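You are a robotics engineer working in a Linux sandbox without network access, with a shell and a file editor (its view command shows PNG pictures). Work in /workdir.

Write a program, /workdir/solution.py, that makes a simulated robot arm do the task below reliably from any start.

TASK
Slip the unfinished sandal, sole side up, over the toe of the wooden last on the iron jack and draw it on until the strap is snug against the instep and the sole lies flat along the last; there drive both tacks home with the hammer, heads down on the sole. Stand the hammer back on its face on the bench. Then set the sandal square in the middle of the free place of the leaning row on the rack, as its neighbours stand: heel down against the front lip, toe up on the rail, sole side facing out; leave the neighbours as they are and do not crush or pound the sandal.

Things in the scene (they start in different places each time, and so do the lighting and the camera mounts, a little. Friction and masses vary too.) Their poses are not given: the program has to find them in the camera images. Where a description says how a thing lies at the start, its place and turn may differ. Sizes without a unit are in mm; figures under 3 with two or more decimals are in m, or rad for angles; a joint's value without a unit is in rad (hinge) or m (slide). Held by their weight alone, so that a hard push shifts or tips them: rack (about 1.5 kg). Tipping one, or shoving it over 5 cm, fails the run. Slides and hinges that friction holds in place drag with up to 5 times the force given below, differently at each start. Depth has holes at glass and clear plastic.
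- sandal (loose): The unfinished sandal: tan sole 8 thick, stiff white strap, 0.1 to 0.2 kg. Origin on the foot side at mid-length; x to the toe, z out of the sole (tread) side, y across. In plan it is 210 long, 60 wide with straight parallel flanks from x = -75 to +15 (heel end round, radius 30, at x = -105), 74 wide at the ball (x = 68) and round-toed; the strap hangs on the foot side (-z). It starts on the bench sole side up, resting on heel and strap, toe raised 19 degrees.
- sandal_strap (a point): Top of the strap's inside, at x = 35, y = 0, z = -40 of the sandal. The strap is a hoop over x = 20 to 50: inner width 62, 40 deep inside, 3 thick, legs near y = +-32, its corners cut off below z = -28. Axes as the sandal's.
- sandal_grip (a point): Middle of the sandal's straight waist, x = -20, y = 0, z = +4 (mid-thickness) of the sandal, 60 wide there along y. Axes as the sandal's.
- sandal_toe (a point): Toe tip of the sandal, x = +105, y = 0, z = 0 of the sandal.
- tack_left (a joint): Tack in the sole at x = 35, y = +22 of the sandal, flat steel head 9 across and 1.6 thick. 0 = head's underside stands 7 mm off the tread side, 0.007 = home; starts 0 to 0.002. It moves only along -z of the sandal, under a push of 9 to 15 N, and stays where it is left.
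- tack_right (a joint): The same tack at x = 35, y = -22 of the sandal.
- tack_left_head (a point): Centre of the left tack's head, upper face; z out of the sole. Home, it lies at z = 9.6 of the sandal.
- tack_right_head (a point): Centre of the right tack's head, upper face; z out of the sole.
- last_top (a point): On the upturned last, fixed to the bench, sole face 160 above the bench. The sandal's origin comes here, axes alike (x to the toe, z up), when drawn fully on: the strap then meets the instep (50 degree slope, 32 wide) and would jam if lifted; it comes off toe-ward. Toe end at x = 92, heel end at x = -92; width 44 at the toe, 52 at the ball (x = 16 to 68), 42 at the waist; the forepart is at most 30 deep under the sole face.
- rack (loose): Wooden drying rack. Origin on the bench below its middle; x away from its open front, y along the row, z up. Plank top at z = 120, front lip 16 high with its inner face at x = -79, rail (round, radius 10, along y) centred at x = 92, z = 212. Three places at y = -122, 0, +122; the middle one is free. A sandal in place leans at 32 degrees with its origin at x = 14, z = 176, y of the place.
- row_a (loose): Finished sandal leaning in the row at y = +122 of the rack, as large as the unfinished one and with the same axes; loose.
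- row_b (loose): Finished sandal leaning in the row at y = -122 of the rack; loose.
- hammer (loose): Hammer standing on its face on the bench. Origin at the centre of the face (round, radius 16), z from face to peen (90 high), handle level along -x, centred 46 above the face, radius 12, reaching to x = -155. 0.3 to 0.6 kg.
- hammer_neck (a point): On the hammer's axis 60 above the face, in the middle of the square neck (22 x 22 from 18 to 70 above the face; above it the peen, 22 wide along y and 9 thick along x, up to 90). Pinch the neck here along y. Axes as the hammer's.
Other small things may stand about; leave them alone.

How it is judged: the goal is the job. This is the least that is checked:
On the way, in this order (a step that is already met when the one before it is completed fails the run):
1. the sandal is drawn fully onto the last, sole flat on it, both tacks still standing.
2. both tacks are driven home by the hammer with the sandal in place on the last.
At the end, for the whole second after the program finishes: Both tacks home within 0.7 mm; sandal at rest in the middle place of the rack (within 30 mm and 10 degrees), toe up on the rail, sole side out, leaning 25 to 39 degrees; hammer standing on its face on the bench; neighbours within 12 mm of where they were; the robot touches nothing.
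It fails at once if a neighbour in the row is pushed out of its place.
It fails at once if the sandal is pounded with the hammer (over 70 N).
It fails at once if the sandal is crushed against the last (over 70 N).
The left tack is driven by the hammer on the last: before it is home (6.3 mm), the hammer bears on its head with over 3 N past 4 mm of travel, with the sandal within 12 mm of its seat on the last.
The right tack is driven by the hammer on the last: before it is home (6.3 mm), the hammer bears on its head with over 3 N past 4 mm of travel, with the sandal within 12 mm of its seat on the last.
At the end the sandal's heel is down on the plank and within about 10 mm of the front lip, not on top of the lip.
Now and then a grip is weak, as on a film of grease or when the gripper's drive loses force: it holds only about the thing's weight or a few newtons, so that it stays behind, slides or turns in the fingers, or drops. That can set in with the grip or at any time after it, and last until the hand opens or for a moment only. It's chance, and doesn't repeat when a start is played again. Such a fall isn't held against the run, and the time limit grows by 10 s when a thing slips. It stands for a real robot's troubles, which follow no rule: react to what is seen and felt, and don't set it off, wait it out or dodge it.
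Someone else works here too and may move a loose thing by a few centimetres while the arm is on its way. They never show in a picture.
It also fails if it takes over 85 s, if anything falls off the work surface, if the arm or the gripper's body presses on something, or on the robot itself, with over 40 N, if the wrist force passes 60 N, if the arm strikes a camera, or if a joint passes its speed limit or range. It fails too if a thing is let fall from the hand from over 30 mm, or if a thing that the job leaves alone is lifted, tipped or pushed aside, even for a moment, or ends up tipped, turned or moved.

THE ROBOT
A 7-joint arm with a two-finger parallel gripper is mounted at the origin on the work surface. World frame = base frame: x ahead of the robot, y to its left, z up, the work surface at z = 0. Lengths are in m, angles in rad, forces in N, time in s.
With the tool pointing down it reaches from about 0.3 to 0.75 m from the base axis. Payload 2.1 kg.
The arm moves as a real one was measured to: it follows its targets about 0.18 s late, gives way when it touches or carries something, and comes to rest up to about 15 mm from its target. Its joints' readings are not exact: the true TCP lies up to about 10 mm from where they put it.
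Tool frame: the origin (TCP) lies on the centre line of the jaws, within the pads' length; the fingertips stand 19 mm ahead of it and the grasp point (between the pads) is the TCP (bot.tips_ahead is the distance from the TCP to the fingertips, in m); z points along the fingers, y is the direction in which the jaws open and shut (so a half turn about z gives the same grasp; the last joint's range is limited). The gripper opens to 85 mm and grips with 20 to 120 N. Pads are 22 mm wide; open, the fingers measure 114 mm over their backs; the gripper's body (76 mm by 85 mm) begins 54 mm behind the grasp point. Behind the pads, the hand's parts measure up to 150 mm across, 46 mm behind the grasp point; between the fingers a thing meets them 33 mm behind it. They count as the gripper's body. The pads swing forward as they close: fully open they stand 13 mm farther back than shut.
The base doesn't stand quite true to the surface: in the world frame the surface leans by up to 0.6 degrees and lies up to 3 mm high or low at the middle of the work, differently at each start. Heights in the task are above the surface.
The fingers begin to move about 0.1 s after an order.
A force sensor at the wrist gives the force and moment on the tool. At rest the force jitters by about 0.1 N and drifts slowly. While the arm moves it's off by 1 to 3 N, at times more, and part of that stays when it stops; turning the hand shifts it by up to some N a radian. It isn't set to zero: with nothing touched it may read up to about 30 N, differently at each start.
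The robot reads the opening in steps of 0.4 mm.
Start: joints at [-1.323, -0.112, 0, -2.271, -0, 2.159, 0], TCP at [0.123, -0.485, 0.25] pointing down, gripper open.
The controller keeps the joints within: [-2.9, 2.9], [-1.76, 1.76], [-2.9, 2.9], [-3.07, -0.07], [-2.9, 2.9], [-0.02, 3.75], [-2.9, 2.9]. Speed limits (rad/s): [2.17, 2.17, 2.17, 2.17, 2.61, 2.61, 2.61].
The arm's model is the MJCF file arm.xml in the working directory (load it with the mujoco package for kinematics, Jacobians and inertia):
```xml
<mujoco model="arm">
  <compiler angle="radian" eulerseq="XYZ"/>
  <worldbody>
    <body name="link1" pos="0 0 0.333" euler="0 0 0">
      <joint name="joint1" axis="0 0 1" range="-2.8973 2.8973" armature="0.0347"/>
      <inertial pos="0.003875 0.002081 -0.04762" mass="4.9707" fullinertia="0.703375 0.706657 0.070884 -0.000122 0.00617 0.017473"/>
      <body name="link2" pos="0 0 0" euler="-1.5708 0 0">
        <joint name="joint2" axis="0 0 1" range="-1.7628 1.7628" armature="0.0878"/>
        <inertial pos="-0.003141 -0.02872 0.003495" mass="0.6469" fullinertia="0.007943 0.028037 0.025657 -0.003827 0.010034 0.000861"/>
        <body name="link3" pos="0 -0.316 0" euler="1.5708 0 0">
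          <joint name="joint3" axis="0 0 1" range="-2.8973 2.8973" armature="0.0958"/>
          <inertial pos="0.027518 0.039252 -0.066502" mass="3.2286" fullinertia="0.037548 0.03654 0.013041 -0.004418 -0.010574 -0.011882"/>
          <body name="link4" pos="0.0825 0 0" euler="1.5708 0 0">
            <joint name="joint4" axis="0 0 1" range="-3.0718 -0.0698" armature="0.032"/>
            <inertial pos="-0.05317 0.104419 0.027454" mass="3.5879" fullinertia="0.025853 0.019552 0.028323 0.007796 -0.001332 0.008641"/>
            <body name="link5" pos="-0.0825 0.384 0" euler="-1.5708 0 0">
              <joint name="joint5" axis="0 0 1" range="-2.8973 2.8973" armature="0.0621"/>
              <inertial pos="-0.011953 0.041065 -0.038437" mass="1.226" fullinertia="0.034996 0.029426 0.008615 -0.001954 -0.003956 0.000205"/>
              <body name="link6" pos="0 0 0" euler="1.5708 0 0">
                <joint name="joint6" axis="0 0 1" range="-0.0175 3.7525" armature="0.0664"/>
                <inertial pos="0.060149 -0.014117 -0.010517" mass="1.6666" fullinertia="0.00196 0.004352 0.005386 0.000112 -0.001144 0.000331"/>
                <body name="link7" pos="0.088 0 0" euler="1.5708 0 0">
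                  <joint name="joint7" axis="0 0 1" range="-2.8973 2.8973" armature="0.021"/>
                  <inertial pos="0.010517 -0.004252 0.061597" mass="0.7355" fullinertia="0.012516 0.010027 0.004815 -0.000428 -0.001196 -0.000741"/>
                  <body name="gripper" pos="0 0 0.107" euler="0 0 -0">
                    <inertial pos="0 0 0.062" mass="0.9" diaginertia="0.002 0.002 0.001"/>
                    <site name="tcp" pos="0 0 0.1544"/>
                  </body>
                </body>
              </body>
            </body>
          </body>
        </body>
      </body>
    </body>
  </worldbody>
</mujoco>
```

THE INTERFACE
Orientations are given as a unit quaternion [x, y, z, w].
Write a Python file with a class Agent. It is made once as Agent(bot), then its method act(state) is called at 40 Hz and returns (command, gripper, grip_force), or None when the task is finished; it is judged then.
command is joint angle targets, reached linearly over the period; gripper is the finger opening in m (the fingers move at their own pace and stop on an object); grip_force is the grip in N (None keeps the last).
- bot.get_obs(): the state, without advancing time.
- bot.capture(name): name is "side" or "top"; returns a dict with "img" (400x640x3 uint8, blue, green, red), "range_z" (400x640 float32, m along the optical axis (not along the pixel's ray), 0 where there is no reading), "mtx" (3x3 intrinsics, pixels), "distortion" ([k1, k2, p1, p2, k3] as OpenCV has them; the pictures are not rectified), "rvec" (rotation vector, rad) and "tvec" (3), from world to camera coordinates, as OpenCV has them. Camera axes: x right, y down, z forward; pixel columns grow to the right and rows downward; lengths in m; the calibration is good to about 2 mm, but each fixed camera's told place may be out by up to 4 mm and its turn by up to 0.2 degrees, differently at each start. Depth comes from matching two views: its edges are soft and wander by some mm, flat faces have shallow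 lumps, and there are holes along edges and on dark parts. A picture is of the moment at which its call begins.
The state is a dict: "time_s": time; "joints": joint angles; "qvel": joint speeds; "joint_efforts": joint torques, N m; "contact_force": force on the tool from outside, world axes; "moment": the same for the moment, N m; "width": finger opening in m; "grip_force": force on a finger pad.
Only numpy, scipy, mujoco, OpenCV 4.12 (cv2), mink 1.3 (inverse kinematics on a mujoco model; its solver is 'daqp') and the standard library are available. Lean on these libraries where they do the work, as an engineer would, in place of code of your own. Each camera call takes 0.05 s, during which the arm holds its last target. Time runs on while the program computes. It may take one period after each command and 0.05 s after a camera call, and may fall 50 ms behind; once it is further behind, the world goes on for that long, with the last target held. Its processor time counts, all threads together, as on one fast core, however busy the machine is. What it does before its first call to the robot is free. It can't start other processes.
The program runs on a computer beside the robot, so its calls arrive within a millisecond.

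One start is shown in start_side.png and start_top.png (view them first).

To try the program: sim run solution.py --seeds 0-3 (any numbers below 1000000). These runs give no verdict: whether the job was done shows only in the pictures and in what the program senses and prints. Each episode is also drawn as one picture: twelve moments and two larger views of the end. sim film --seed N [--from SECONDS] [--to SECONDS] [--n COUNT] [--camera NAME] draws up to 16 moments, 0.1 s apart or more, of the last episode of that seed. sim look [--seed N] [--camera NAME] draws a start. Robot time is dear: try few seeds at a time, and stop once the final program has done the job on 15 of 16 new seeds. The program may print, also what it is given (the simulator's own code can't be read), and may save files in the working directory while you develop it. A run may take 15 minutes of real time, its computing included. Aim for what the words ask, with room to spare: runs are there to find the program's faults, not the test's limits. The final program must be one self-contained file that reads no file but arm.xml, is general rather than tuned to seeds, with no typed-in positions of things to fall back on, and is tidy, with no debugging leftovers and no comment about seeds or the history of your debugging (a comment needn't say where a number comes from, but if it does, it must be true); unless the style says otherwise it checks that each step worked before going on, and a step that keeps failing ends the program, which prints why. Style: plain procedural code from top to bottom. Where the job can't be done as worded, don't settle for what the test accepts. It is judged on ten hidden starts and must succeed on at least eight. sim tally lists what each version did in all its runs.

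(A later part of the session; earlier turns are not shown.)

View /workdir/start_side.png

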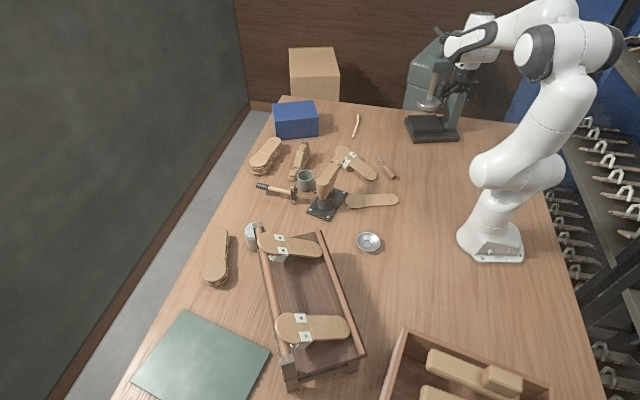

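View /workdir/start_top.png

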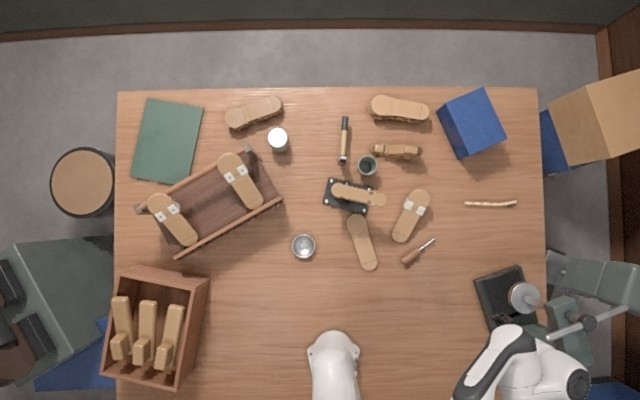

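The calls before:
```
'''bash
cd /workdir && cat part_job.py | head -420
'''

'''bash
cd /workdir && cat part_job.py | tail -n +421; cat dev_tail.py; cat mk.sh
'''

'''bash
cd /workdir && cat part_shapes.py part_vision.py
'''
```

```text
# ---------------------------------------------------------------- finding things

def say(r, text):
    print(f"{r.state['time_s']:5.1f} s  {text}")


def look(r):
    """Let the arm come to rest and take both views."""
    yield from hold(r, 0.15)
    if gap(hand(r), r.goal)[0] > 0.02:
        raise Failed("the hand does not get to where it is sent")
    return [make_view([r.bot.capture(name)], level) for name, level in r.levels.items()]


def find(views, thing, rest, height, name):
    T, score = search_bench(views, thing, rest, height)
    dbg(f'{name} {score:.2f}')
    if score < 0.35:
        raise Failed(f"the {name} is not to be seen standing as it should")
    return fit(views, thing, T, STANDING)


def survey(r):
    """Level both cameras on the bench, find the things, and bring the side camera into line with the top one."""
    shots = {name: [r.bot.capture(name) for _ in range(2)] for name in ("top", "side")}
    r.levels = {name: bench_level(make_view(shots[name], pose())) for name in shots}
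    top, side = [make_view(shots[name], r.levels[name]) for name in shots]
    r.sandal = find([top], SANDAL, SANDAL_AT_REST, 0.043, "sandal")
    r.last = find([top], LAST, LAST_AT_REST, 0.160, "last")
    r.rack = find([top], RACK, pose(), 0.120, "rack")

    scene = assembly(*[(inv(r.last) @ T, thing) for T, thing in ((r.sandal, SANDAL), (r.last, LAST), (r.rack, RACK))])
    seen = search_near([side], scene, r.last, 0.012, 0)[0]
    seen = fit([side], scene, seen, STANDING)
    tilts = [rotvec_of(level[:3, :3]) for level in r.levels.values()]
    middle = np.mean([apply(level, r.last[:3, 3]) for level in r.levels.values()], axis=0)
    r.base[:3, :3] = turn(np.mean(tilts, axis=0))
    r.base[:3, 3] = middle - r.base[:3, :3] @ r.last[:3, 3]
    r.base = shifted(r.base, (r.last - seen)[:3, 3] / 2)
    r.levels["side"] = r.last @ inv(seen) @ r.levels["side"]
    side.T = side.T @ seen @ inv(r.last)
    r.hammer = find([top, side], HAMMER, pose(), 0.075, "hammer")
    r.goal = hand(r)
    r.base_doubt = np.eye(2) * 0.002 ** 2
    note_clutter(r, [top, side])


def find_again(views, thing, rests):
    """Where a thing that stood in one of the poses `rests` stands now, within a few centimetres, and the evidence."""
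    starts = [rests[0], *[search_near(views, thing, T, 0.06, 0.35)[0] for T in rests]]
    seen = [fit(views, thing, T, STANDING) for T in starts]
    scores = np.array([evidence(views, thing, T) for T in seen])
    dbg(f"again {scores.round(2).tolist()}")
    best = scores.argmax() if scores.max() > scores[0] + 0.05 else 0
    return seen[best], scores[best]


def see_held(r, views, thing):
    """The held thing's pose in the hand now, and by how much it has slid and turned between the pads."""
    H = hand(r)
    guesses = np.array([H @ pose(x, 0, z, lean=lean) @ r.held for lean in np.radians(np.arange(-90, 91, 4))
                        for x in (-0.024, -0.012, 0, 0.012, 0.024) for z in (-0.016, -0.008, 0, 0.008)])
    starts = [H @ r.held, *guesses[np.argsort(-match(views, thing, guesses))[:2]]]
    slack = (0.008, 0.005, 0.006, 0.004, 0.08, 0.02) if thing is SANDAL else (0.006, 0.003, 0.004, 0.004, 0.08, 0.015)
    seen = [fit(views, thing, T, slack, H[:3, :3], thing is SANDAL) for T in starts]
    scores = np.array([evidence(views, thing, T) for T in seen]) + [0.15, 0, 0]
    now = inv(H) @ seen[scores.argmax()]
    change = now @ inv(r.held)
    dbg(f"held {scores.round(2).tolist()} change {coordinates(change)*1000} least grip {r.least:.0f}")
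    dbg(setattr(r, 'least', 999.0))
    return now, change[:3, 3], abs(rotvec_of(change[:3, :3])[1])


def shift_base(r, offset):
    """Take the hand to be `offset` from where the joint readings put it."""
    r.base, r.goal = shifted(r.base, offset), shifted(r.goal, offset)


def correct_base(r):
    """The jaws centre what they hold, so an offset seen across them is the joint readings' error: take it out."""
    H = hand(r)
    across = H[:2, 1]
    r.base_doubt += np.eye(2) * 0.001 ** 2
    gain = r.base_doubt @ across / (across @ r.base_doubt @ across + 0.001 ** 2)
    r.base_doubt -= np.outer(gain, across @ r.base_doubt)
    pinched = apply(r.held, inv(r.held)[:3, 3] * [1, 0, 1])
    shift_base(r, np.r_[gain * pinched[1], 0])
    r.held = inv(hand(r)) @ H @ r.held


def check_fingers(r, width, name):
    if r.state["width"] < width - 0.012:
        r.held = None
        raise Setback(f"the {name} has left the fingers")


def grip_is_weak(r):
    return r.state["grip_force"] < 0.4 * r.grip


# ---------------------------------------------------------------- keeping clear of things

def boxes(*rows):
    """Boxes from rows of (x from, x to, half width in y, z from, z to), as their middles and half sizes."""
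    return [(np.array([a + b, 0, c + d]) / 2000, np.array([b - a, 2 * y, d - c]) / 2000) for a, b, y, c, d in rows]


SANDAL_BODY = boxes((-105, 20, 30, 0, 8), (20, 105, 37, 0, 8), (20, 50, 34, -43, 0))
HAMMER_BODY = boxes((-16, 16, 16, 0, 90), (-155, 0, 12, 0, 58))
LAST_SKIN = np.vstack([grid(range(-90, 71, 10), (-24, 0, 24), (0, -15, -30)), grid((82,), (-18, 18), (0, -12, -24)),
                       grid((92,), (0,), (0, -12, -24)), grid(range(-90, 21, 11), (-20, 20), range(-130, -30, 15))])


def hand_body(opening):
    half = opening * 500
    return boxes((-12, 12, half + 14, -14, 15), (-14, 14, half + 24, 15, 32), (-19, 19, max(half + 33, 66), 32, 95),
                 (-38, 38, 43, 54, 154), (-55, 55, 55, 154, 270))


def distances(body, points):
    """From each point to a body made of boxes; negative inside it."""
    excess = np.array([abs(points - middle) - half for middle, half in body])
    return (np.linalg.norm(np.maximum(excess, 0), axis=2) + np.minimum(excess.max(2), 0)).min(0)


def note_clutter(r, views):
    """Keep the points of everything that stands on the bench, but for the sandal and the hammer."""
    found = []
    for view in views:
        depth = cv2.medianBlur(view.depth, 3)
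        smeared = cv2.morphologyEx(depth, cv2.MORPH_GRADIENT, np.ones((3, 3))) > 0.022
        points = cloud(SimpleNamespace(**{**vars(view), "depth": depth * ~smeared}), 1)
        found.append(points[(points[:, 2] > 0.012) & (points[:, 2] < 0.25)])
    cells = np.round(np.vstack(found) / 0.004).astype(int)
    points = cells[np.unique(cells @ [10 ** 6, 10 ** 3, 1], return_index=True)[1]] * 0.004
    for T, body in ((r.sandal, SANDAL_BODY), (r.hammer, HAMMER_BODY), (r.last, boxes((-92, 92, 26, -140, 0)))):
        beneath = np.min([distances(body, apply(inv(T), points + rise * UP)) for rise in (0, 0.02, 0.04)], axis=0)
        points = points[beneath > 0.014]
    # Thin rims read too low.
    raised = points[(points[:, 2] > 0.035) & (points[:, 2] < 0.065)] + 0.014 * UP
    r.clutter = np.vstack([points, raised, apply(r.last, LAST_SKIN)])


def clearance(body, poses, points):
    """The least distance from the points to a body on straight legs through the poses."""
    steps = [poses[-1]]
    for A, B in zip(poses, poses[1:]):
        steps += [shifted(A, s * (B - A)[:3, 3]) for s in np.linspace(0, 1, 2 + int(gap(A, B)[0] / 0.025))[:-1]]
    return distances(body, np.vstack([apply(inv(T), points) for T in steps])).min(initial=1.0)


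def choose_way(r, grasps, ways_to, T, body, points):
    """The best (opening, [high, hover, grasp]) for the thing at T, by its cost and its room among the points.

    `grasps` lists (cost, opening, grasp), and ways_to(grasp) gives (cost, way) pairs."""
    points = points[np.linalg.norm(points[:, :2] - T[:2, 3], axis=1) < 0.2]
    bounds = [min(clearance(hand_body(opening), [grasp], points), 0.016) - cost for cost, opening, grasp in grasps]
    best, choice = -0.02, None
    hopeful = (i for i in np.argsort(bounds)[::-1] if bounds[i] > best and suits_wrist(r, grasps[i][2]))
    for i in islice(hopeful, 10):
        cost, opening, grasp = grasps[i]
        for extra, way in ways_to(grasp):
            if bounds[i] - extra > best:
                room = clearance(hand_body(opening), way, points)
                carried = clearance(body, [shifted(H @ inv(grasp) @ T, 0.005 * UP) for H in way[:2]], points)
                score = min(room, 0.016, carried + 0.008) - cost - extra
                if score > best:
                    best, choice = score, (opening, way)
    if choice is None:
        raise Failed("there is no room for the hand")
    dbg(f"way {best*1000:.1f} {choice[0]} {coordinates(inv(T) @ choice[1][2])*1000} {(choice[1][1]-choice[1][2])[:3,3]*1000}")
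    return choice


def plan_sandal_grasp(r):
    """Somewhere along the straight flanks, coming in at a slant if something overhangs."""
    def ways_to(grasp):
        for back in (0.012, 0.035, -0.02, 0.06, -0.04, 0.09):
            hover = shifted(grasp, apply(pose(yaw=yaw_of(r.sandal)), np.array([-back, 0, 0.04 - 0.33 * back])))
            away = (hover - r.last @ pose(x=0.07))[:2, 3]
            for aside in (0, 0.05):
                high = shifted(hover, (*(aside * away / np.linalg.norm(away)), 0.22 - hover[2, 3]))
                yield 0.015 * abs(back - 0.012) + 0.01 * aside, [high, hover, grasp]

    grasps = [(0.03 * abs(x + 0.02) + 0.005 * abs(lean) + 0.25 * (0.083 - opening), opening,
               r.sandal @ pose(x=x, z=z, lean=lean))
              for x, z in ((-0.02, 0.001), (-0.003, 0.001), (-0.035, 0.002), (-0.048, 0.005), (-0.058, 0.007))
              for lean in (0, 0.15, 0.3, -0.12, -0.3) for opening in (0.083, 0.076, 0.070)]
    return choose_way(r, grasps, ways_to, r.sandal, SANDAL_BODY, r.clutter)


def plan_hammer_grasp(r):
    def ways_to(grasp):
        yield 0, [shifted(grasp, 0.16 * UP), shifted(grasp, 0.06 * UP), grasp]

    grasps = [(0.04 * abs(lean) + 0.2 * (0.05 - opening), opening, r.hammer @ pose(z=0.068, yaw=np.pi, lean=lean))
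              for lean in (0, -0.15, 0.15, -0.3, 0.3) for opening in (0.05, 0.038)]
    return choose_way(r, grasps, ways_to, r.hammer, HAMMER_BODY, np.vstack([r.clutter, apply(r.last, SANDAL.edges[:, :3])]))


def change_way(r, opening, way):
    """From one hover to another: straight across if there is room, else over the top."""
    across = [shifted(r.goal, 0.015 * UP), shifted(way[1], 0.015 * UP), way[1]]
    near = r.clutter[np.linalg.norm(r.clutter[:, :2] - r.goal[:2, 3], axis=1) < 0.2]
    r.opening = opening
    if clearance(hand_body(opening), [r.goal, *across], near) > 0.012:
        yield from move(r, *across)
    else:
        yield from move(r, r.way[0], *way[:2])
    r.way = way


# ---------------------------------------------------------------- taking hold

def lower_onto(r, grasp):
    """Bring the open fingers down round a thing. If one lands on it, step that way and give False."""
    start, zero = r.goal, np.r_[force(r), r.state["moment"]]
    if (yield from move_guarded(r, grasp, 0.055, 5, pad_limit=0.15)):
        return True
    if gap(hand(r), grasp)[0] < 0.006:
        yield from move(r, r.goal @ pose(z=0.002))
        return True
    pushed, turned = np.split(np.r_[force(r, 1), r.state["moment"]] - zero, 2)
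    lever = (turned + np.cross(SENSOR_TO_TCP * grasp[:3, 2], pushed)) @ grasp[:3, 0] / np.linalg.norm(pushed)
    say(r, "a finger came down on something")
    dbg(f"lever {lever*1000:.0f} pushed {pushed} short {gap(hand(r), grasp)[0]*1000:.1f}")
    # A touch beyond the pads' inner faces is on the finger's back, from something beside the thing.
    inside = abs(lever) < r.opening / 2 + 0.014
    yield from move(r, start)
    shift_base(r, (-0.005 if inside else 0.003) * np.sign(lever) * grasp[:3, 1] * [1, 1, 0])
    yield from move(r, start)
    return False


def pinch(r, width, grip, name):
    """Close the fingers on a thing of known width."""
    closed = yield from fingers(r, 0.0, grip, VERTICAL)
    if abs(closed - width) > 0.006:
        r.held = None
        raise Setback(f"the fingers closed to {closed * 1000:.0f} mm, not on the {name}")


# ---------------------------------------------------------------- handling the sandal

SANDAL_WIDTH = 0.060
CLEAR_OF_TOE = 0.120


def check_sandal(r):
    """Look at the sandal in the hand and update r.held; a Setback if the grip has failed. Returns the views."""
    views = yield from look(r)
    check_fingers(r, SANDAL_WIDTH, "sandal")
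    now, slide, turned = see_held(r, views, SANDAL)
    if turned > 0.12 or abs(slide[0]) > 0.018 or abs(slide[2]) > 0.009 or grip_is_weak(r):
        r.held = now
        raise Setback("the sandal is slipping in the fingers")
    if turned < 0.05:
        # Unless it has turned, its pitch is better known from how it lay than from the pictures.
        H = hand(r)
        start = H @ shifted(r.held, (now - r.held)[:3, 3])
        now = inv(H) @ fit(views, SANDAL, start, (0.008, 0.005, 0.004, 0.003, 0.004, 0.012), H[:3, :3], True)
    r.held = now
    dbg(f"  now {coordinates(now)*1000}")
    correct_base(r)
    return views


def take_from_bench(r):
    r.opening, r.way = plan_sandal_grasp(r)
    yield from move(r, *r.way[:2])
    for _ in range(5):
        seen, score = find_again((yield from look(r)), SANDAL, [r.sandal])
        if score < 0.4:
            raise Setback("the sandal is no longer where it lay")
        distance, angle = gap(seen, r.sandal)
        if distance > 0.004 or angle > 0.04:
            say(r, "the sandal has been moved")
            r.sandal = seen
            yield from change_way(r, *plan_sandal_grasp(r))
        elif (yield from lower_onto(r, r.way[2])):
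            break
    else:
        raise Failed("the fingers can't be brought round the sandal")
    high, hover, grasp = r.bench_way = r.way
    r.bench_place = r.sandal

    # A pad that arrives first swings the sandal round, and the grip locks it so: then take hold afresh.
    for last_try in (False, False, True):
        yield from pinch(r, SANDAL_WIDTH, 60, "sandal")
        views = yield from look(r)
        r.sandal = fit(views, SANDAL, fit(views, SANDAL, r.sandal, STANDING), STANDING)
        r.held = inv(hand(r)) @ r.sandal
        dbg(f"pinched {coordinates(r.held)*1000}")
        correct_base(r)
        if abs(yaw_of(r.held)) < 0.03 or last_try:
            break
        yield from fingers(r, 0.072)
        yield from move(r, shifted(r.sandal @ inv(r.bench_place) @ grasp, (r.goal - grasp)[2, 3] * UP))
    yield from move(r, shifted(hover, 0.005 * UP), speed=0.1)
    yield from check_sandal(r)
    return high


def take_hold(r):
    """Grip the sandal where it lies on the last or in the rack."""
    # Square to the sole, the hand would line up with the forearm at the rack, and the wrist would whirl.
    grasp = r.sandal @ pose(x=-0.020, z=0.001, lean=-0.25)
    r.opening = 0.082
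    rise = shifted(r.goal, max(0.235 - r.goal[2, 3], 0) * UP)
    yield from move(r, rise, grasp @ pose(z=0.085), grasp @ pose(z=0.04))
    yield from hold(r, 0.15)
    for _ in range(3):
        if (yield from lower_onto(r, grasp)):
            yield from pinch(r, SANDAL_WIDTH, 60, "sandal")
            r.held = inv(hand(r)) @ r.sandal
            return
    raise Failed("the fingers can't be brought round the sandal")


def lay_on_bench(r):
    """Put a sandal that is held askew back where it was picked up, as near its lie at rest as the wrist allows."""
    lean = min(np.radians(19), np.radians(42) + lean_of(r.held))
    T = pose(*r.bench_place[:2, 3], yaw=yaw_of(r.bench_place), lean=lean)
    lowest = apply(T, np.array([[-0.105, 0, 0], [0.02, 0, -0.043], [0.05, 0, -0.043], [0.105, 0, 0]]))[:, 2].min()
    down = shifted(T, (0.008 - lowest) * UP) @ inv(r.held)
    high, hover, grasp = r.bench_way
    if r.goal[2, 3] > 0.15:
        yield from move(r, shifted(r.goal, max(0.27 - r.goal[2, 3], 0) * UP), shifted(high, 0.05 * UP))
    yield from move(r, shifted(down, (hover - grasp)[:3, 3] * [1, 1, 0] + 0.03 * UP))
    yield from hold(r, 0.15)
    if (yield from move_guarded(r, down, 0.06, 4)):
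        yield from feel(r, -UP, 0.012, 0.025, 1.5)
    yield from fingers(r, 0.076)
    yield from move(r, shifted(r.goal, (hover - grasp)[:3, 3] + 0.01 * UP), high)


def see_on_last(r, views):
    guesses = [r.last @ pose(x, y) for x in np.arange(-0.004, 0.09, 0.004) for y in (-0.004, 0, 0.004)]
    return fit(views, SANDAL, guesses[match(views, SANDAL, guesses).argmax()], STANDING)


def see_in_rack(r, views):
    T = search_near(views, SANDAL, r.rack @ PLACE, 0.03, 0.2)[0]
    return fit(views, SANDAL, fit(views, SANDAL, T, LOOSE, T[:3, :3], True), LOOSE, T[:3, :3], True)


def recover_sandal(r):
    """Set the sandal down if it is still in the hand, stand clear, and find where it lies."""
    if r.held is not None:
        yield from lay_on_bench(r)
    else:
        yield from fingers(r, 0.076)
    r.held = None
    yield from move(r, shifted(r.goal, max(0.25 - r.goal[2, 3], 0) * UP), r.lookout)
    views = yield from look(r)
    found = {"bench": fit(views, SANDAL, search_bench(views, SANDAL, SANDAL_AT_REST, 0.043)[0], STANDING),
             "last": see_on_last(r, views), "rack": see_in_rack(r, views)}
    scores = {place: evidence(views, SANDAL, T) for place, T in found.items()}
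    dbg(f"recover {scores}")
    r.place = max(scores, key=scores.get)
    r.sandal = found[r.place]
    if scores[r.place] < 0.9:
        raise Failed("the sandal does not lie sole side up anywhere within reach")
    note_clutter(r, views)


# ---------------------------------------------------------------- onto the last

def sandal_over_last(r, x, z, lean=0.0):
    """The hand's pose that puts the held sandal at x, z of the last."""
    return r.last @ pose(x=x, z=z, lean=lean) @ inv(r.held)


def slip_over_toe(r, *way):
    """Bring the held sandal before the last and slide it on until the instep is near."""
    for _ in range(3):
        # With the toe raised the hand leans out of the top camera's way.
        lean = np.radians(28) + lean_of(r.held)
        yield from move(r, *way, sandal_over_last(r, CLEAR_OF_TOE + 0.01, 0.017 + 0.105 * np.sin(lean), lean))
        yield from check_sandal(r)
        yield from move(r, sandal_over_last(r, CLEAR_OF_TOE, 0.008))
        yield from hold(r, 0.25)
        if not (yield from feel(r, -UP, 0.016, 0.015, 1.5)):
            yield from move(r, sandal_over_last(r, CLEAR_OF_TOE, 0.02))
            yield from check_sandal(r)
            raise Setback("the sole did not meet the last")
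        start = shifted(r.goal, 0.0008 * UP)
        dbg(f"touch {coordinates(inv(r.last) @ hand(r) @ r.held) * 1000}")
        if (yield from move_guarded(r, shifted(start, (0.012 - CLEAR_OF_TOE) * r.last[:3, 0]), 0.06, 7, VERTICAL)):
            return
        say(r, "the strap caught on the last")
        dbg(f"  at {coordinates(inv(r.last) @ hand(r) @ r.held) * 1000}")
        yield from move(r, start, speed=0.08)
        way = [shifted(start, 0.012 * UP)]
    raise Failed("the strap keeps catching on the last")


def draw_snug(r):
    """Lay the sole on the last, pull the strap against the instep, and let go. True if the instep was felt."""
    toeward = r.last[:3, 0]
    soft = VERTICAL + np.outer(toeward, toeward)
    yield from feel(r, -UP, 0.006, 0.015, 1.5)
    snug = yield from feel(r, -toeward, 0.022, 0.02, 7, soft)
    dbg(f"snug {snug} {coordinates(inv(r.last) @ hand(r) @ r.held) * 1000}")
    yield from hold(r, 0.1, soft)
    snug = snug and abs((inv(r.last) @ hand(r) @ r.held)[0, 3]) < 0.007
    yield from fingers(r, 0.085, soft=soft)
    r.held = None
    return snug


def is_seated(r, within):
    x, y, _, yaw, _, _ = coordinates(inv(r.last) @ r.sandal)
    return x < within and abs(y) < 0.005 and abs(yaw) < 0.06


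def put_on_last(r):
    for _ in range(4):
        try:
            if r.place == "bench":
```

```text
                high = yield from take_from_bench(r)
                yield from slip_over_toe(r, high)
            else:
                yield from take_hold(r)
                yield from move_guarded(r, sandal_over_last(r, 0.012, 0.001), 0.05, 7, VERTICAL)
                yield from hold(r, 0.15)
            snug = yield from draw_snug(r)
            yield from move(r, shifted(r.goal, 0.065 * UP), plan_hammer_grasp(r)[1][0])
            views = yield from look(r)
            r.sandal, r.place = see_on_last(r, views), "last"
            dbg(f"on last {evidence(views, SANDAL, r.sandal):.2f} {coordinates(inv(r.last) @ r.sandal) * 1000}")
            if evidence(views, SANDAL, r.sandal) < 0.5:
                raise Setback("the sandal did not stay on the last")
            if is_seated(r, 0.009 if snug else 0.003):
                return say(r, "the sandal is on the last")
            say(r, "the sandal is not fully on")
        except Setback as trouble:
            say(r, trouble)
            yield from recover_sandal(r)
    raise Failed("the sandal could not be drawn onto the last")


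# ---------------------------------------------------------------- the hammer

HAMMER_WIDTH = 0.022
HAMMER_TIPPED = pose(x=-0.016) @ pose(lean=np.arctan2(34, 139)) @ pose(x=0.016)  # on its rim and its handle's end


def upright(T):
    return pose(*T[:2, 3], yaw=yaw_of(T))


def see_hammer(r, views):
    other = upright(r.hammer) @ (HAMMER_TIPPED if lean_of(r.hammer) < 0.1 else pose())
    seen, score = find_again(views, HAMMER, [r.hammer, other])
    if score < 0.35:
        raise Failed("the hammer is not standing where it should")
    return seen


def take_hammer(r):
    r.opening, r.way = plan_hammer_grasp(r)
    yield from move(r, r.way[1])
    for _ in range(5):
        seen = see_hammer(r, (yield from look(r)))
        distance, angle = gap(seen, r.hammer)
        dbg(f"hammer moved {distance*1000:.1f} {angle*1000:.0f}")
        if distance > 0.008 or angle > 0.08:
            say(r, "the hammer has been moved")
            r.hammer = seen
            yield from change_way(r, *plan_hammer_grasp(r))
        elif (yield from lower_onto(r, r.way[2])):
            break
    else:
        raise Failed("the fingers can't be brought round the hammer")
    r.hammer_opening = r.opening
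    yield from pinch(r, HAMMER_WIDTH, 110, "hammer")
    views = yield from look(r)
    H = hand(r)
    centred = shifted(r.hammer, -(inv(H) @ r.hammer)[1, 3] * H[:3, 1] * [1, 1, 0])
    r.held = inv(H) @ fit(views, HAMMER, fit(views, HAMMER, centred, STANDING), STANDING)
    dbg(f"pinched {coordinates(r.held)*1000}")
    r.hammer = upright(H @ r.held)
    correct_base(r)
    yield from move(r, shifted(r.hammer, 0.024 * UP) @ inv(r.held))
    yield from check_hammer(r)


def check_hammer(r):
    """Look at the hammer in the hand and follow any small slip; a Setback if the grip has failed."""
    views = yield from look(r)
    check_fingers(r, HAMMER_WIDTH, "hammer")
    now, slide, turned = see_held(r, views, HAMMER)
    if turned > 0.06 or np.linalg.norm(slide) > 0.009:
        r.held = now
    if turned > 0.16 or slide[2] < -0.013 or grip_is_weak(r):
        raise Setback("the hammer is slipping in the fingers")


def press_tack(r, home, pressed_before):
    """Push the hammer's face down to a hard stop. True if that has left the tack home, at the height `home`."""
    zero, heights, loads = force(r, 4)[2], [], []
    limit = 26
    for n in range(220):
        yield from tick(r, shifted(r.goal, -0.022 * DT * min((n + 1) / 6, 1) * UP), VERTICAL)
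        heights.append((hand(r) @ r.held)[2, 3] - home)
        loads.append(force(r)[2] - zero)
        travel = heights[np.argmax(np.array(loads) > 4)] - heights[-1]
        if loads[-1] > limit and heights[-1] > 0.003 and travel < 0.004:
            limit = 45
        if loads[-1] > limit or heights[-1] < -0.025:
            break
    dbg(f"pressed travel {travel*1000:.1f} end {heights[-1]*1000:.1f} load {loads[-1]:.1f} grip {r.state['grip_force']:.0f}")
    stopped = loads[-1] > limit
    if stopped and (heights[-1] < -0.008 or grip_is_weak(r)):
        # It has slid up between the pads. Clamped between the palm and the sole, it can be gripped afresh.
        say(r, "the hammer slid in the fingers")
        halt(r, -0.008 * UP)
        yield from fingers(r, 0.034, soft=VERTICAL)
        yield from pinch(r, HAMMER_WIDTH, 110, "hammer")
        halt(r)
        r.held = shifted(r.held, -heights[-1] * UP)
        return False
    halt(r)
    if stopped and (travel > 0.004 or pressed_before and abs(heights[-1]) < 0.003):
        r.held = shifted(r.held, -heights[-1] * UP)
        return True
    return False


def hammer_tacks(r, standing, pressed):
    """Drive the tacks at the y of the sandal listed in `standing`, striking each off as it goes home."""
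    rise = 0.205
    for _ in range(5):
        tack = apply(r.sandal, np.array([0.035, standing[0], 0.0096]))
        above = pose(*(tack + 0.016 * UP), yaw=yaw_of(r.hammer))
        lifted = shifted(r.goal, (rise - (r.goal @ r.held)[2, 3]) * UP)
        yield from move(r, lifted, shifted(above, 0.012 * UP) @ inv(r.held), above @ inv(r.held))
        yield from check_hammer(r)
        if max(gap(r.goal @ r.held, above)) > 0.003:
            yield from move(r, above @ inv(r.held))
            yield from hold(r, 0.15)
        pressed.append(standing[0])
        if (yield from press_tack(r, tack[2], pressed.count(standing[0]) > 1)):
            say(r, f"the {'left' if standing.pop(0) > 0 else 'right'} tack is home")
        if not standing:
            return
        rise = 0.192
    raise Failed("a tack won't go home")


def stand_hammer(r):
    """Stand the hammer where it came from, let go and rise."""
    if r.goal[2, 3] > 0.15:
        yield from move(r, shifted(r.goal, 0.03 * UP), shifted(r.hammer, 0.2 * UP) @ inv(r.held),
                        shifted(r.hammer, 0.04 * UP) @ inv(r.held))
        try:
            yield from check_hammer(r)
        except Setback as trouble:
            say(r, trouble)
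        if r.held is None:
            return
    if (yield from move_guarded(r, shifted(r.hammer, 0.005 * UP) @ inv(r.held), 0.06, 5)):
        yield from feel(r, -UP, 0.02, 0.018, 3)
    dbg(f"stood {(hand(r) @ r.held)[2, 3] * 1000:.1f}")


def drive_tacks(r):
    standing, pressed = [0.021, -0.021], []
    for _ in range(4):
        try:
            yield from take_hammer(r)
            if standing:
                yield from hammer_tacks(r, standing, pressed)
        except Setback as trouble:
            say(r, trouble)
        if r.held is not None:
            yield from stand_hammer(r)
        yield from fingers(r, r.hammer_opening, soft=VERTICAL)
        r.held = None
        yield from move(r, shifted(r.goal, 0.065 * UP), speed=0.15)
        views = yield from look(r)
        r.hammer, r.sandal = see_hammer(r, views), see_on_last(r, views)
        dbg(f"on last {evidence(views, SANDAL, r.sandal):.2f} {coordinates(inv(r.last) @ r.sandal) * 1000}")
        if not standing and lean_of(r.hammer) < 0.1:
            return say(r, "the hammer stands on the bench")
        if standing and not is_seated(r, 0.010):
            say(r, "the sandal has shifted on the last")
            yield from put_on_last(r)
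    raise Failed("the hammer keeps slipping")


# ---------------------------------------------------------------- into the rack

def sandal_over_place(r, forward, up, lean=0.03):
    """The hand's pose that puts the held sandal's heel so far from its place, leaning by so much more."""
    heel = shifted(r.rack @ PLACE @ pose(x=-0.105), forward * r.rack[:3, 0] + up * UP)
    return heel @ pose(lean=lean) @ pose(x=0.105) @ inv(r.held)


def draw_off(r):
    yield from take_hold(r)
    yield from hold(r, 0.1)
    if grip_is_weak(r):
        r.held = None
        raise Setback("the grip on the sandal is weak")
    yield from move(r, shifted(r.goal, 0.008 * r.last[:3, 0] + 0.002 * UP))
    if not (yield from move_guarded(r, sandal_over_last(r, CLEAR_OF_TOE - 0.015, 0.002), 0.09, 10, VERTICAL)):
        r.held = None
        raise Setback("the sandal caught on the last")
    return shifted(r.goal, 0.085 * UP + 0.015 * r.last[:3, 0])


def lean_in_rack(r, *way):
    """Carry the sandal in from the rack's open front, stand its heel against the lip, and let go."""
    yield from move(r, *way, sandal_over_place(r, -0.10, 0.10, 0))
    views = yield from check_sandal(r)
    r.rack = find_again(views, RACK, [r.rack])[0]
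    # The strap clears the rail only on a slant, and the heel clears the lip only from above.
    yield from move(r, sandal_over_place(r, -0.022, 0.058))
    views = yield from check_sandal(r)
    r.rack = fit(views, RACK, r.rack, STANDING)
    for forward, up in ((0.002, 0.022), (0.007, 0.005)):
        if not (yield from move_guarded(r, sandal_over_place(r, forward, up), 0.06, 4)):
            yield from move(r, sandal_over_place(r, -0.022, 0.058), speed=0.1)
            raise Setback("the sandal met something on its way into the rack")
    a = yield from feel(r, -UP, 0.012, 0.012, 1.5)
    dbg(f"plank {a} {(inv(r.rack) @ hand(r) @ r.held @ pose(x=-0.105))[:3, 3] * 1000}")
    yield from move(r, shifted(r.goal, 0.0008 * UP))
    yield from hold(r, 0.2)
    a = yield from feel(r, -r.rack[:3, 0], 0.012, 0.012, 2)
    dbg(f"lip {a} {(inv(r.rack) @ hand(r) @ r.held @ pose(x=-0.105))[:3, 3] * 1000}")
    yield from fingers(r, 0.08, soft=np.eye(3))
    r.held = None
    yield from move(r, r.goal @ pose(z=0.05), r.goal @ pose(x=-0.04, z=0.12))


def put_in_rack(r):
    for _ in range(4):
        try:
            if r.place == "last":
                way = [(yield from draw_off(r))]
            elif r.place == "bench":
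                way = [shifted((yield from take_from_bench(r)), 0.04 * UP)]
            else:
                yield from take_hold(r)
                way = [shifted(r.goal, 0.02 * UP), shifted(r.goal, 0.02 * UP) @ pose(z=0.05)]
            yield from lean_in_rack(r, *way)
            views = yield from look(r)
            r.sandal, r.place = see_in_rack(r, views), "rack"
            dbg(f"placed {evidence(views, SANDAL, r.sandal):.2f} {coordinates(inv(r.rack) @ r.sandal) * 1000}")
            if evidence(views, SANDAL, r.sandal) < 0.7:
                raise Setback("the sandal did not stay in the rack")
            distance, angle = gap(r.sandal @ pose(x=-0.105), r.rack @ PLACE @ pose(x=-0.105))
            if distance < 0.007 and angle < 0.08:
                return say(r, "the sandal stands in the row")
            say(r, "the sandal is not square in its place")
        except Setback as trouble:
            say(r, trouble)
            yield from recover_sandal(r)
    raise Failed("the sandal could not be stood in the rack")


# ---------------------------------------------------------------- the job

def job(r):
    survey(r)
    r.place, r.held = "bench", None
    # The hand starts beside the sole press: draw in towards the base before swinging round.
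    r.lookout = shifted(r.goal, np.r_[-0.11 * r.goal[:2, 3] / np.linalg.norm(r.goal[:2, 3]), 0])
    yield from move(r, r.lookout)
    yield from put_on_last(r)
    yield from drive_tacks(r)
    yield from put_in_rack(r)


class Agent:
    def __init__(self, bot):
        self.robot = make_robot(bot)
        self.steps = job(self.robot)

    def act(self, state):
        self.robot.state = state
        try:
            return next(self.steps, None)
        except Failed as reason:
            say(self.robot, f"stopped: {reason}")
            return None

import pickle as _pk, os as _os
np.set_printoptions(precision=1,suppress=True,linewidth=200)
_Agent=Agent;_LOG=[];_CAP=[];_SAY=[]
class _Bot:
    def __init__(s,b): s.b=b;s.tips_ahead=b.tips_ahead
    def get_obs(s): return s.b.get_obs()
    def capture(s,n):
        c=s.b.capture(n);r=_R[0];_CAP.append((n,{**c,'range_z':(c['range_z']*1e4).clip(0,65000).astype(np.uint16)},r.state,r.base.copy()));return c
_R=[];_say=say
def say(r,t): _SAY.append((r.state['time_s'],str(t)));_say(r,t)
def dbg(t):
    if t: say(_R[0],'   . '+t)
class Agent(_Agent):
    def __init__(s,bot):
        super().__init__(_Bot(bot));_R.append(s.robot);f=s.robot.state['contact_force'];s.id='%d'%(abs(f[0])*1000);print('log',s.id)
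        _os.makedirs('logs',exist_ok=True);s.f=open(f'logs/{s.id}.pkl','wb');s.nc=0;s.robot.least=999.
    def act(s,st):
        r=s.robot
        if getattr(r,'held',None) is not None and r.opening==0: r.least=min(r.least,st['grip_force'])
        out=super().act(st)
        if s.f.tell()>55e6: s.nc+=1;s.f=open(f'logs/{s.id}.pkl{s.nc}','wb')
        _pk.dump(('t',st,r.goal,hand(r),out),s.f)
        while _CAP: _pk.dump(('c',*_CAP.pop(0),{k:getattr(r,k,None) for k in('levels','sandal','last','hammer','rack')}),s.f)
        while _SAY: _pk.dump(('s',*_SAY.pop(0)),s.f)
        s.f.flush()
        return out
cat part_head.py part_shapes.py part_vision.py part_arm.py part_job.py > full.py; grep -v '^ *dbg(' full.py > solution.py; cat full.py dev_tail.py > dev.py
```

```text
# ---------------------------------------------------------------- shapes

def grid(xs, ys, zs):
    return np.array([(x, y, z) for x in xs for y in ys for z in zs], float) / 1000


def line(a, b, count, outward, polarity=0, radius=0):
    """Edge samples: point, outward normal, direction, polarity (inside lighter 1, darker -1, either 0),
    radius (if not 0, the edge is the outline of a rod round the line) and whether it shows only from outside."""
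    a, b = np.array(a) / 1000, np.array(b) / 1000
    points = a + (b - a) * (np.arange(count)[:, None] + 0.5) / count
    return np.c_[points, np.tile([*outward, *(b - a), polarity, radius / 1000, False], (count, 1))]


def arc(centre, radius, first, last, count, polarity=0, underneath=False):
    angle = np.radians(np.linspace(first, last, count))
    normal = np.c_[np.cos(angle), np.sin(angle), np.zeros(count)]
    return np.c_[(centre + normal * radius) / 1000, normal, np.cross(normal, UP),
                 np.tile([polarity, 0, underneath], (count, 1))]


def both_sides(*edges):
    edges = np.vstack(edges)
    return np.vstack([edges, edges * ([1, -1, 1] * 3 + [1, 1, 1])])


def shape(edges, **points):
    """An outline, and points by kind: on a `face`, in the `air` beside it, `grey`, `wood`, `dark` or `pale`."""
    return SimpleNamespace(edges=edges, points=points)


def assembly(*parts):
    """One shape from several (pose, shape) pairs."""
    edges = [np.c_[apply(T, s.edges[:, :3]), s.edges[:, 3:6] @ T[:3, :3].T, s.edges[:, 6:9] @ T[:3, :3].T,
                   s.edges[:, 9:]] for T, s in parts]
    points = {kind: np.vstack([apply(T, s.points[kind]) for T, s in parts if kind in s.points])
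              for kind in SANDAL.points}
    return shape(np.vstack(edges), **points)


SANDAL = shape(
    np.vstack([arc((-75, 0, 7), 30, 100, 260, 14), arc((68, 0, 7), 37, -100, 100, 20),
               both_sides(line((-75, 30, 7), (12, 30, 7), 14, (0, 1, 0)),
                          line((20, 14, 8), (20, 30, 8), 5, (-1, 0, 0), 1),
                          line((50, 14, 8), (50, 30, 8), 5, (1, 0, 0), 1),
                          line((23, 10, 8), (47, 10, 8), 7, (0, -1, 0), 1),
                          line((23, 34, 8), (47, 34, 8), 5, (0, 1, 0), 1))]),
    face=grid((-85, -60, -35, -10, 15, 40, 65, 85), (-15, 0, 15), (8,)),
    air=np.vstack([grid((-30, 0, 75), (-52, 52), (8,)), grid((120,), (-12, 12), (8,))]),
    grey=grid((27, 43), (-27, -17, 17, 27), (8,)),
    wood=np.vstack([grid((8, 62), (-20, 20), (8,)), grid((28, 42), (0,), (8,)), grid((-85, -50, 90), (0,), (8,))]))

LAST = shape(
    np.vstack([arc((-68, 0, 0), 24, 70, 290, 18, 1), arc((70, 0, 0), 22, -80, 80, 12),
               both_sides(line((-52, 21, 0), (20, 21, 0), 14, (0, 1, 0), 1), arc((42, 0, 0), 26, 55, 80, 3),
                          arc((36, 16, 0), 6, 160, 380, 6, -1))]),
    face=grid((-78, -52, -26, 0, 26, 52, 78), (-9, 9), (0,)),
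    air=np.vstack([grid((-70, -25, 25, 70), (-38, 38), (0,)), grid((-106, 106), (-8, 8), (0,))]),
    grey=grid((-90, -60, -30, 0), (-38, 38), (-152,)))

HAMMER = shape(
    np.vstack([line((-155, -8, 46), (-155, 8, 46), 5, (-1, 0, 0), -1),
               line((-106, -7, 50), (-106, 7, 50), 5, (1, 0, 0), -1),
               line((-12, -7, 50), (-12, 7, 50), 2, (-1, 0, 0), -1),
               line((0, 0, 20), (0, 0, 40), 4, (1, 0, 0), -1, radius=12),
               line((0, 0, 20), (0, 0, 32), 3, (-1, 0, 0), -1, radius=12),
               arc((0, 0, 1), 16, 0, 345, 24, -1, underneath=True),
               both_sides(line((-151, 0, 46), (-110, 0, 46), 10, (0, 1, 0), -1, radius=12),
                          line((-100, 0, 46), (-25, 0, 46), 4, (0, 1, 0), 1, radius=9))]),
    face=np.vstack([grid((-145, -125, -105, -85, -65, -45, -25), (0,), (52,)), grid((-3, 3), (0,), (80,))]),
    air=np.vstack([grid((-140, -95, -50, 0), (-28, 28), (46,)), grid((-175, 35), (0,), (46,))]),
    dark=np.vstack([grid((-148, -136, -124, -112), (-4, 4), (46,)), grid((0,), (0,), (15, 25, 35, 45))]),
    pale=np.vstack([grid((-98, -85, -70, -167), (0,), (46,)), grid((-140, -120), (-26, 26), (46,)),
                    grid((-26, 26), (0,), (12,))]))

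SANDAL_AT_REST = pose(z=0.0342, lean=np.radians(19))
LAST_AT_REST = pose(z=0.160)
PLACE = pose(x=0.014, z=0.176, lean=np.radians(32))
NEIGHBOURS = [shifted(PLACE, (0, y, 0)) for y in (0.122, -0.122)]

BARE_RACK = shape(
    np.vstack([line((-79, -80, 136), (-79, 80, 136), 20, (1, 0, 0), 1),
               line((-93, -180, 136), (-93, 180, 136), 20, (-1, 0, 0), 1)]),
    face=np.vstack([grid((-55, -10, 35), (-55, 55), (120,)), grid((92,), (-55, 55), (220,))]))
RACK = assembly((pose(), BARE_RACK), *[(T, SANDAL) for T in NEIGHBOURS])


# ---------------------------------------------------------------- seeing

def make_view(shots, level):
    """Average shots of one camera. `level` takes that camera's world frame to the bench frame."""
    shot = shots[0]
    image = sum(s["img"].astype(np.float32) for s in shots) / len(shots)
    depth = sum(s["range_z"] for s in shots) / np.maximum(sum((s["range_z"] > 0) * 1.0 for s in shots), 1)
    blue, green, red = cv2.split(image)
    warmth = (red - blue) / (red + blue + 10)
    light = (blue + green) / 2
    T = np.eye(4)
    T[:3, :3], T[:3, 3] = turn(shot["rvec"]), np.ravel(shot["tvec"])
    return SimpleNamespace(T=T @ inv(level), K=np.array(shot["mtx"]), lens=np.ravel(shot["distortion"]),
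                           depth=depth.astype(np.float32), light=light, shade=light / (cv2.blur(light, (21, 21)) + 1),
                           warmth=warmth / np.median(warmth[150:330:4, 200:460:4]))


def project(view, points):
    """Pixel columns, rows and depths of points; the lenses' distortion is radial."""
    camera = apply(view.T.astype(points.dtype), points.reshape(-1, 3)).reshape(points.shape)
    z = camera[..., 2]
    x, y = camera[..., 0] / z, camera[..., 1] / z
    r2 = x * x + y * y
    bend = 1 + r2 * (float(view.lens[0]) + r2 * float(view.lens[1]))
    (fx, _, cx), (_, fy, cy) = view.K[:2].tolist()
    return x * bend * fx + cx, y * bend * fy + cy, z


def pixel(image, u, v):
    rows, columns = image.shape
    return image[np.clip(v + 0.5, 0, rows - 1).astype(int), np.clip(u + 0.5, 0, columns - 1).astype(int)]


def cloud(view, stride):
    """The points that a view sees within the arm's reach."""
    v, u = np.nonzero(view.depth[::stride, ::stride])
    u, v = u * stride, v * stride
    rays = cv2.undistortPoints(np.c_[u, v].astype(np.float32)[:, None], view.K, view.lens)[:, 0]
    points = apply(inv(view.T), np.c_[rays, np.ones(len(u))] * view.depth[v, u][:, None])
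    reach = np.hypot(points[:, 0], points[:, 1])
    return points[(reach > 0.25) & (reach < 0.8) & (points[:, 0] > 0.15)]


def bench_level(view):
    """The small motion that lays the bench, as this view sees it, into z = 0."""
    points = cloud(view, 4)
    points = points[abs(points[:, 2]) < 0.02]
    middle = points.mean(0) * [1, 1, 0]
    terms = np.c_[(points - middle)[:, :2], np.ones(len(points))]
    keep = np.ones(len(points), bool)
    for tolerance in (0.008, 0.005, 0.005, 0.005):
        plane = np.linalg.lstsq(terms[keep], points[keep, 2], rcond=None)[0]
        keep = abs(terms @ plane - points[:, 2]) < tolerance
    return pose(*middle) @ pose(lean=-plane[0], roll=-plane[1]) @ pose(*-(middle + plane[2] * UP))


def match(views, thing, poses):
    """How well depth and colour bear out each pose, from -1 to 1; hidden points count for nothing."""
    poses = np.asarray(poses, np.float32)
    score = np.zeros(len(poses))
    chief = "dark" if "dark" in thing.points else "face"
    for kind, points in thing.points.items():
        points = points.astype(np.float32) @ poses[:, :3, :3].transpose(0, 2, 1) + poses[:, None, :3, 3]
        for view in views:
            u, v, z = project(view, points)
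            depth = pixel(view.depth, u, v)
            beyond = depth - z
            if kind == "face":
                vote = np.maximum(1 - abs(beyond) / 0.012, -1) * (depth > 0)
            elif kind == "air":
                vote = np.clip(beyond / 0.012 - 1, -1, 1) * (depth > 0)
            elif kind in ("wood", "grey"):
                vote = np.clip((pixel(view.warmth, u, v) - 0.55) * (3 if kind == "wood" else -3), -1, 1)
            else:
                vote = np.clip((pixel(view.shade, u, v) - 0.85) * (5 if kind == "pale" else -5), -1, 1)
            hidden = (depth > 0) & (beyond < -0.07)
            score += np.where(hidden, 0, vote).mean(1) * (2 if kind == chief else 1)
    return score / (len(views) * (len(thing.points) + 1))


def spread(base, places, yaws):
    """`base` turned about its own vertical by each yaw and moved to each (x, y)."""
    poses = np.tile([pose(yaw=yaw) @ base for yaw in yaws], (len(places), 1, 1, 1))
    poses[:, :, :2, 3] = np.asarray(places)[:, None]
    return poses.reshape(-1, 4, 4)


def search_near(views, thing, start, reach, swing):
    """The best match within a distance and a yaw of `start`, and its score."""
    best = start
    while True:
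        steps = np.linspace(-1, 1, int(np.clip(2 * round(reach / 0.007) + 1, 5, 19)))
        places = best[:2, 3] + reach * np.array([(x, y) for x in steps for y in steps])
        poses = spread(best, places, np.linspace(-swing, swing, 5))
        scores = match(views, thing, poses)
        best = poses[scores.argmax()]
        if reach < 0.005:
            return best, scores.max()
        reach, swing = min(reach / 2, 0.008), swing / 2


def search_bench(views, thing, rest, height):
    """Find a thing that stands as `rest` does, with a surface `height` above the bench over its origin."""
    points = cloud(views[0], 2)
    points = points[abs(points[:, 2] - height) < 0.012]
    places = np.unique(np.round(points[:, :2] / 0.012), axis=0) * 0.012
    if not len(places):
        return rest, -1.0
    poses = spread(rest, places, np.radians(np.arange(0, 360, 12)))
    sketch = shape(None, **{kind: points[::3] for kind, points in thing.points.items()})
    poses = poses[np.argsort(-match(views[:1], sketch, poses))[:400]]
    poses = poses[np.argsort(-match(views, thing, poses))[:3]]
    return max((search_near(views, thing, T, 0.008, 0.12) for T in poses), key=lambda found: found[1])


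def edge_terms(view, thing, T, window):
    """For each outline sample: its point, the pixels to the image edge, their gradient, and a weight."""
    points, normals = apply(T, thing.edges[:, :3]), thing.edges[:, 3:6] @ T[:3, :3].T
    u, v, z = project(view, points)
    moved = [project(view, points + 0.001 * axis) for axis in np.eye(3)]
    motion = np.array([[m[0] - u, m[1] - v] for m in moved]).transpose(2, 1, 0) / 0.001
    along = np.einsum("nij,nj->ni", motion, thing.edges[:, 6:9] @ T[:3, :3].T)
    across = along[:, ::-1] * [1, -1] / (np.linalg.norm(along, axis=1, keepdims=True) + 1e-9)
    across *= np.sign(np.einsum("ni,nij,nj->n", across, motion, normals))[:, None]
    u, v = np.array([u, v]) + across.T * thing.edges[:, 10] * view.K[0, 0] / z
    offsets = np.arange(-4.5, 4.6, 0.25)
    profile = cv2.remap(view.light, (u[:, None] + across[:, :1] * offsets).astype(np.float32),
                        (v[:, None] + across[:, 1:] * offsets).astype(np.float32), cv2.INTER_CUBIC)
    step = (profile[:, :-6] - profile[:, 6:]) / (profile.mean(1, keepdims=True) + 10)
    polarity = thing.edges[:, 9:10]
    step = np.where(polarity == 0, abs(step), step * polarity)
    before, here, after, offsets = step[:, :-2], step[:, 1:-1], step[:, 2:], offsets[4:-4]
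    merit = ((here >= before) & (here > after)) * np.clip(here / 0.15 - 0.15, 0, 1) / (1 + (offsets / window) ** 2) ** 2
    best = np.arange(len(u)), merit.argmax(1)
    between = (before - after)[best] / np.minimum((before - 2 * here + after)[best], -1e-6) / 8
    sight = points - inv(view.T)[:3, 3]
    hidden = (thing.edges[:, 11] > 0) & (np.sum(sight * normals, axis=1) > 0)
    for side in (-2, 0, 2):
        depth = pixel(view.depth, u + side * across[:, 0], v + side * across[:, 1])
        hidden |= (depth > 0) & (depth < z - 0.035)
    weight = merit[best] * ~hidden
    return points, offsets[best[1]] + np.clip(between, -0.2, 0.2), np.einsum("ni,nij->nj", across, motion), weight


def face_terms(view, thing, T):
    """For each surface sample: its point, its height under the depth reading, the normal, and a weight."""
    points = apply(T, thing.points["face"])
    u, v, z = project(view, points)
    depth = pixel(view.depth, u, v)
    height = (points - inv(view.T)[:3, 3]) @ T[:3, 2] * (depth / z - 1)
    return points, height, np.tile(T[:3, 2], (len(u), 1)), (depth > 0) / (1 + (height / 0.006) ** 2) ** 2


def fit(views, thing, start, slack, axes=np.eye(3), with_depth=False):
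    """Fit a shape to the image edges. `slack`: how far it may well be off, along and about each of `axes`."""
    T = start.copy()
    axes = np.kron(np.eye(2), axes)
    stiffness = axes / np.square(slack) @ axes.T
    for window in (3.0, 2.5, 2.0, 1.5, 1.0, 1.0):
        H = stiffness.copy()
        g = stiffness @ np.r_[start[:3, 3] - T[:3, 3], rotvec_of(start[:3, :3] @ T[:3, :3].T)]
        for view in views:
            terms = [(edge_terms(view, thing, T, window), 0.5)]
            if with_depth:
                terms.append((face_terms(view, thing, T), 0.004))
            for (points, residual, gradient, weight), noise in terms:
                J = np.c_[gradient, np.cross(points - T[:3, 3], gradient)]
                H += J.T * weight @ J / noise ** 2
                g += J.T * weight @ residual / noise ** 2
        change = np.linalg.solve(H, g)
        T[:3, 3] += change[:3]
        T[:3, :3] = turn(change[3:]) @ T[:3, :3]
    return T


def evidence(views, thing, T):
    """The match of a fitted pose, plus the share of its outline that lies on image edges."""
    return match(views, thing, [T])[0] + np.mean([edge_terms(view, thing, T, 1.0)[3] for view in views])


STANDING = (0.01, 0.01, 1e-5, 1e-4, 1e-4, 0.1)
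LOOSE = (0.008, 0.008, 0.008, 0.03, 0.1, 0.1)
```

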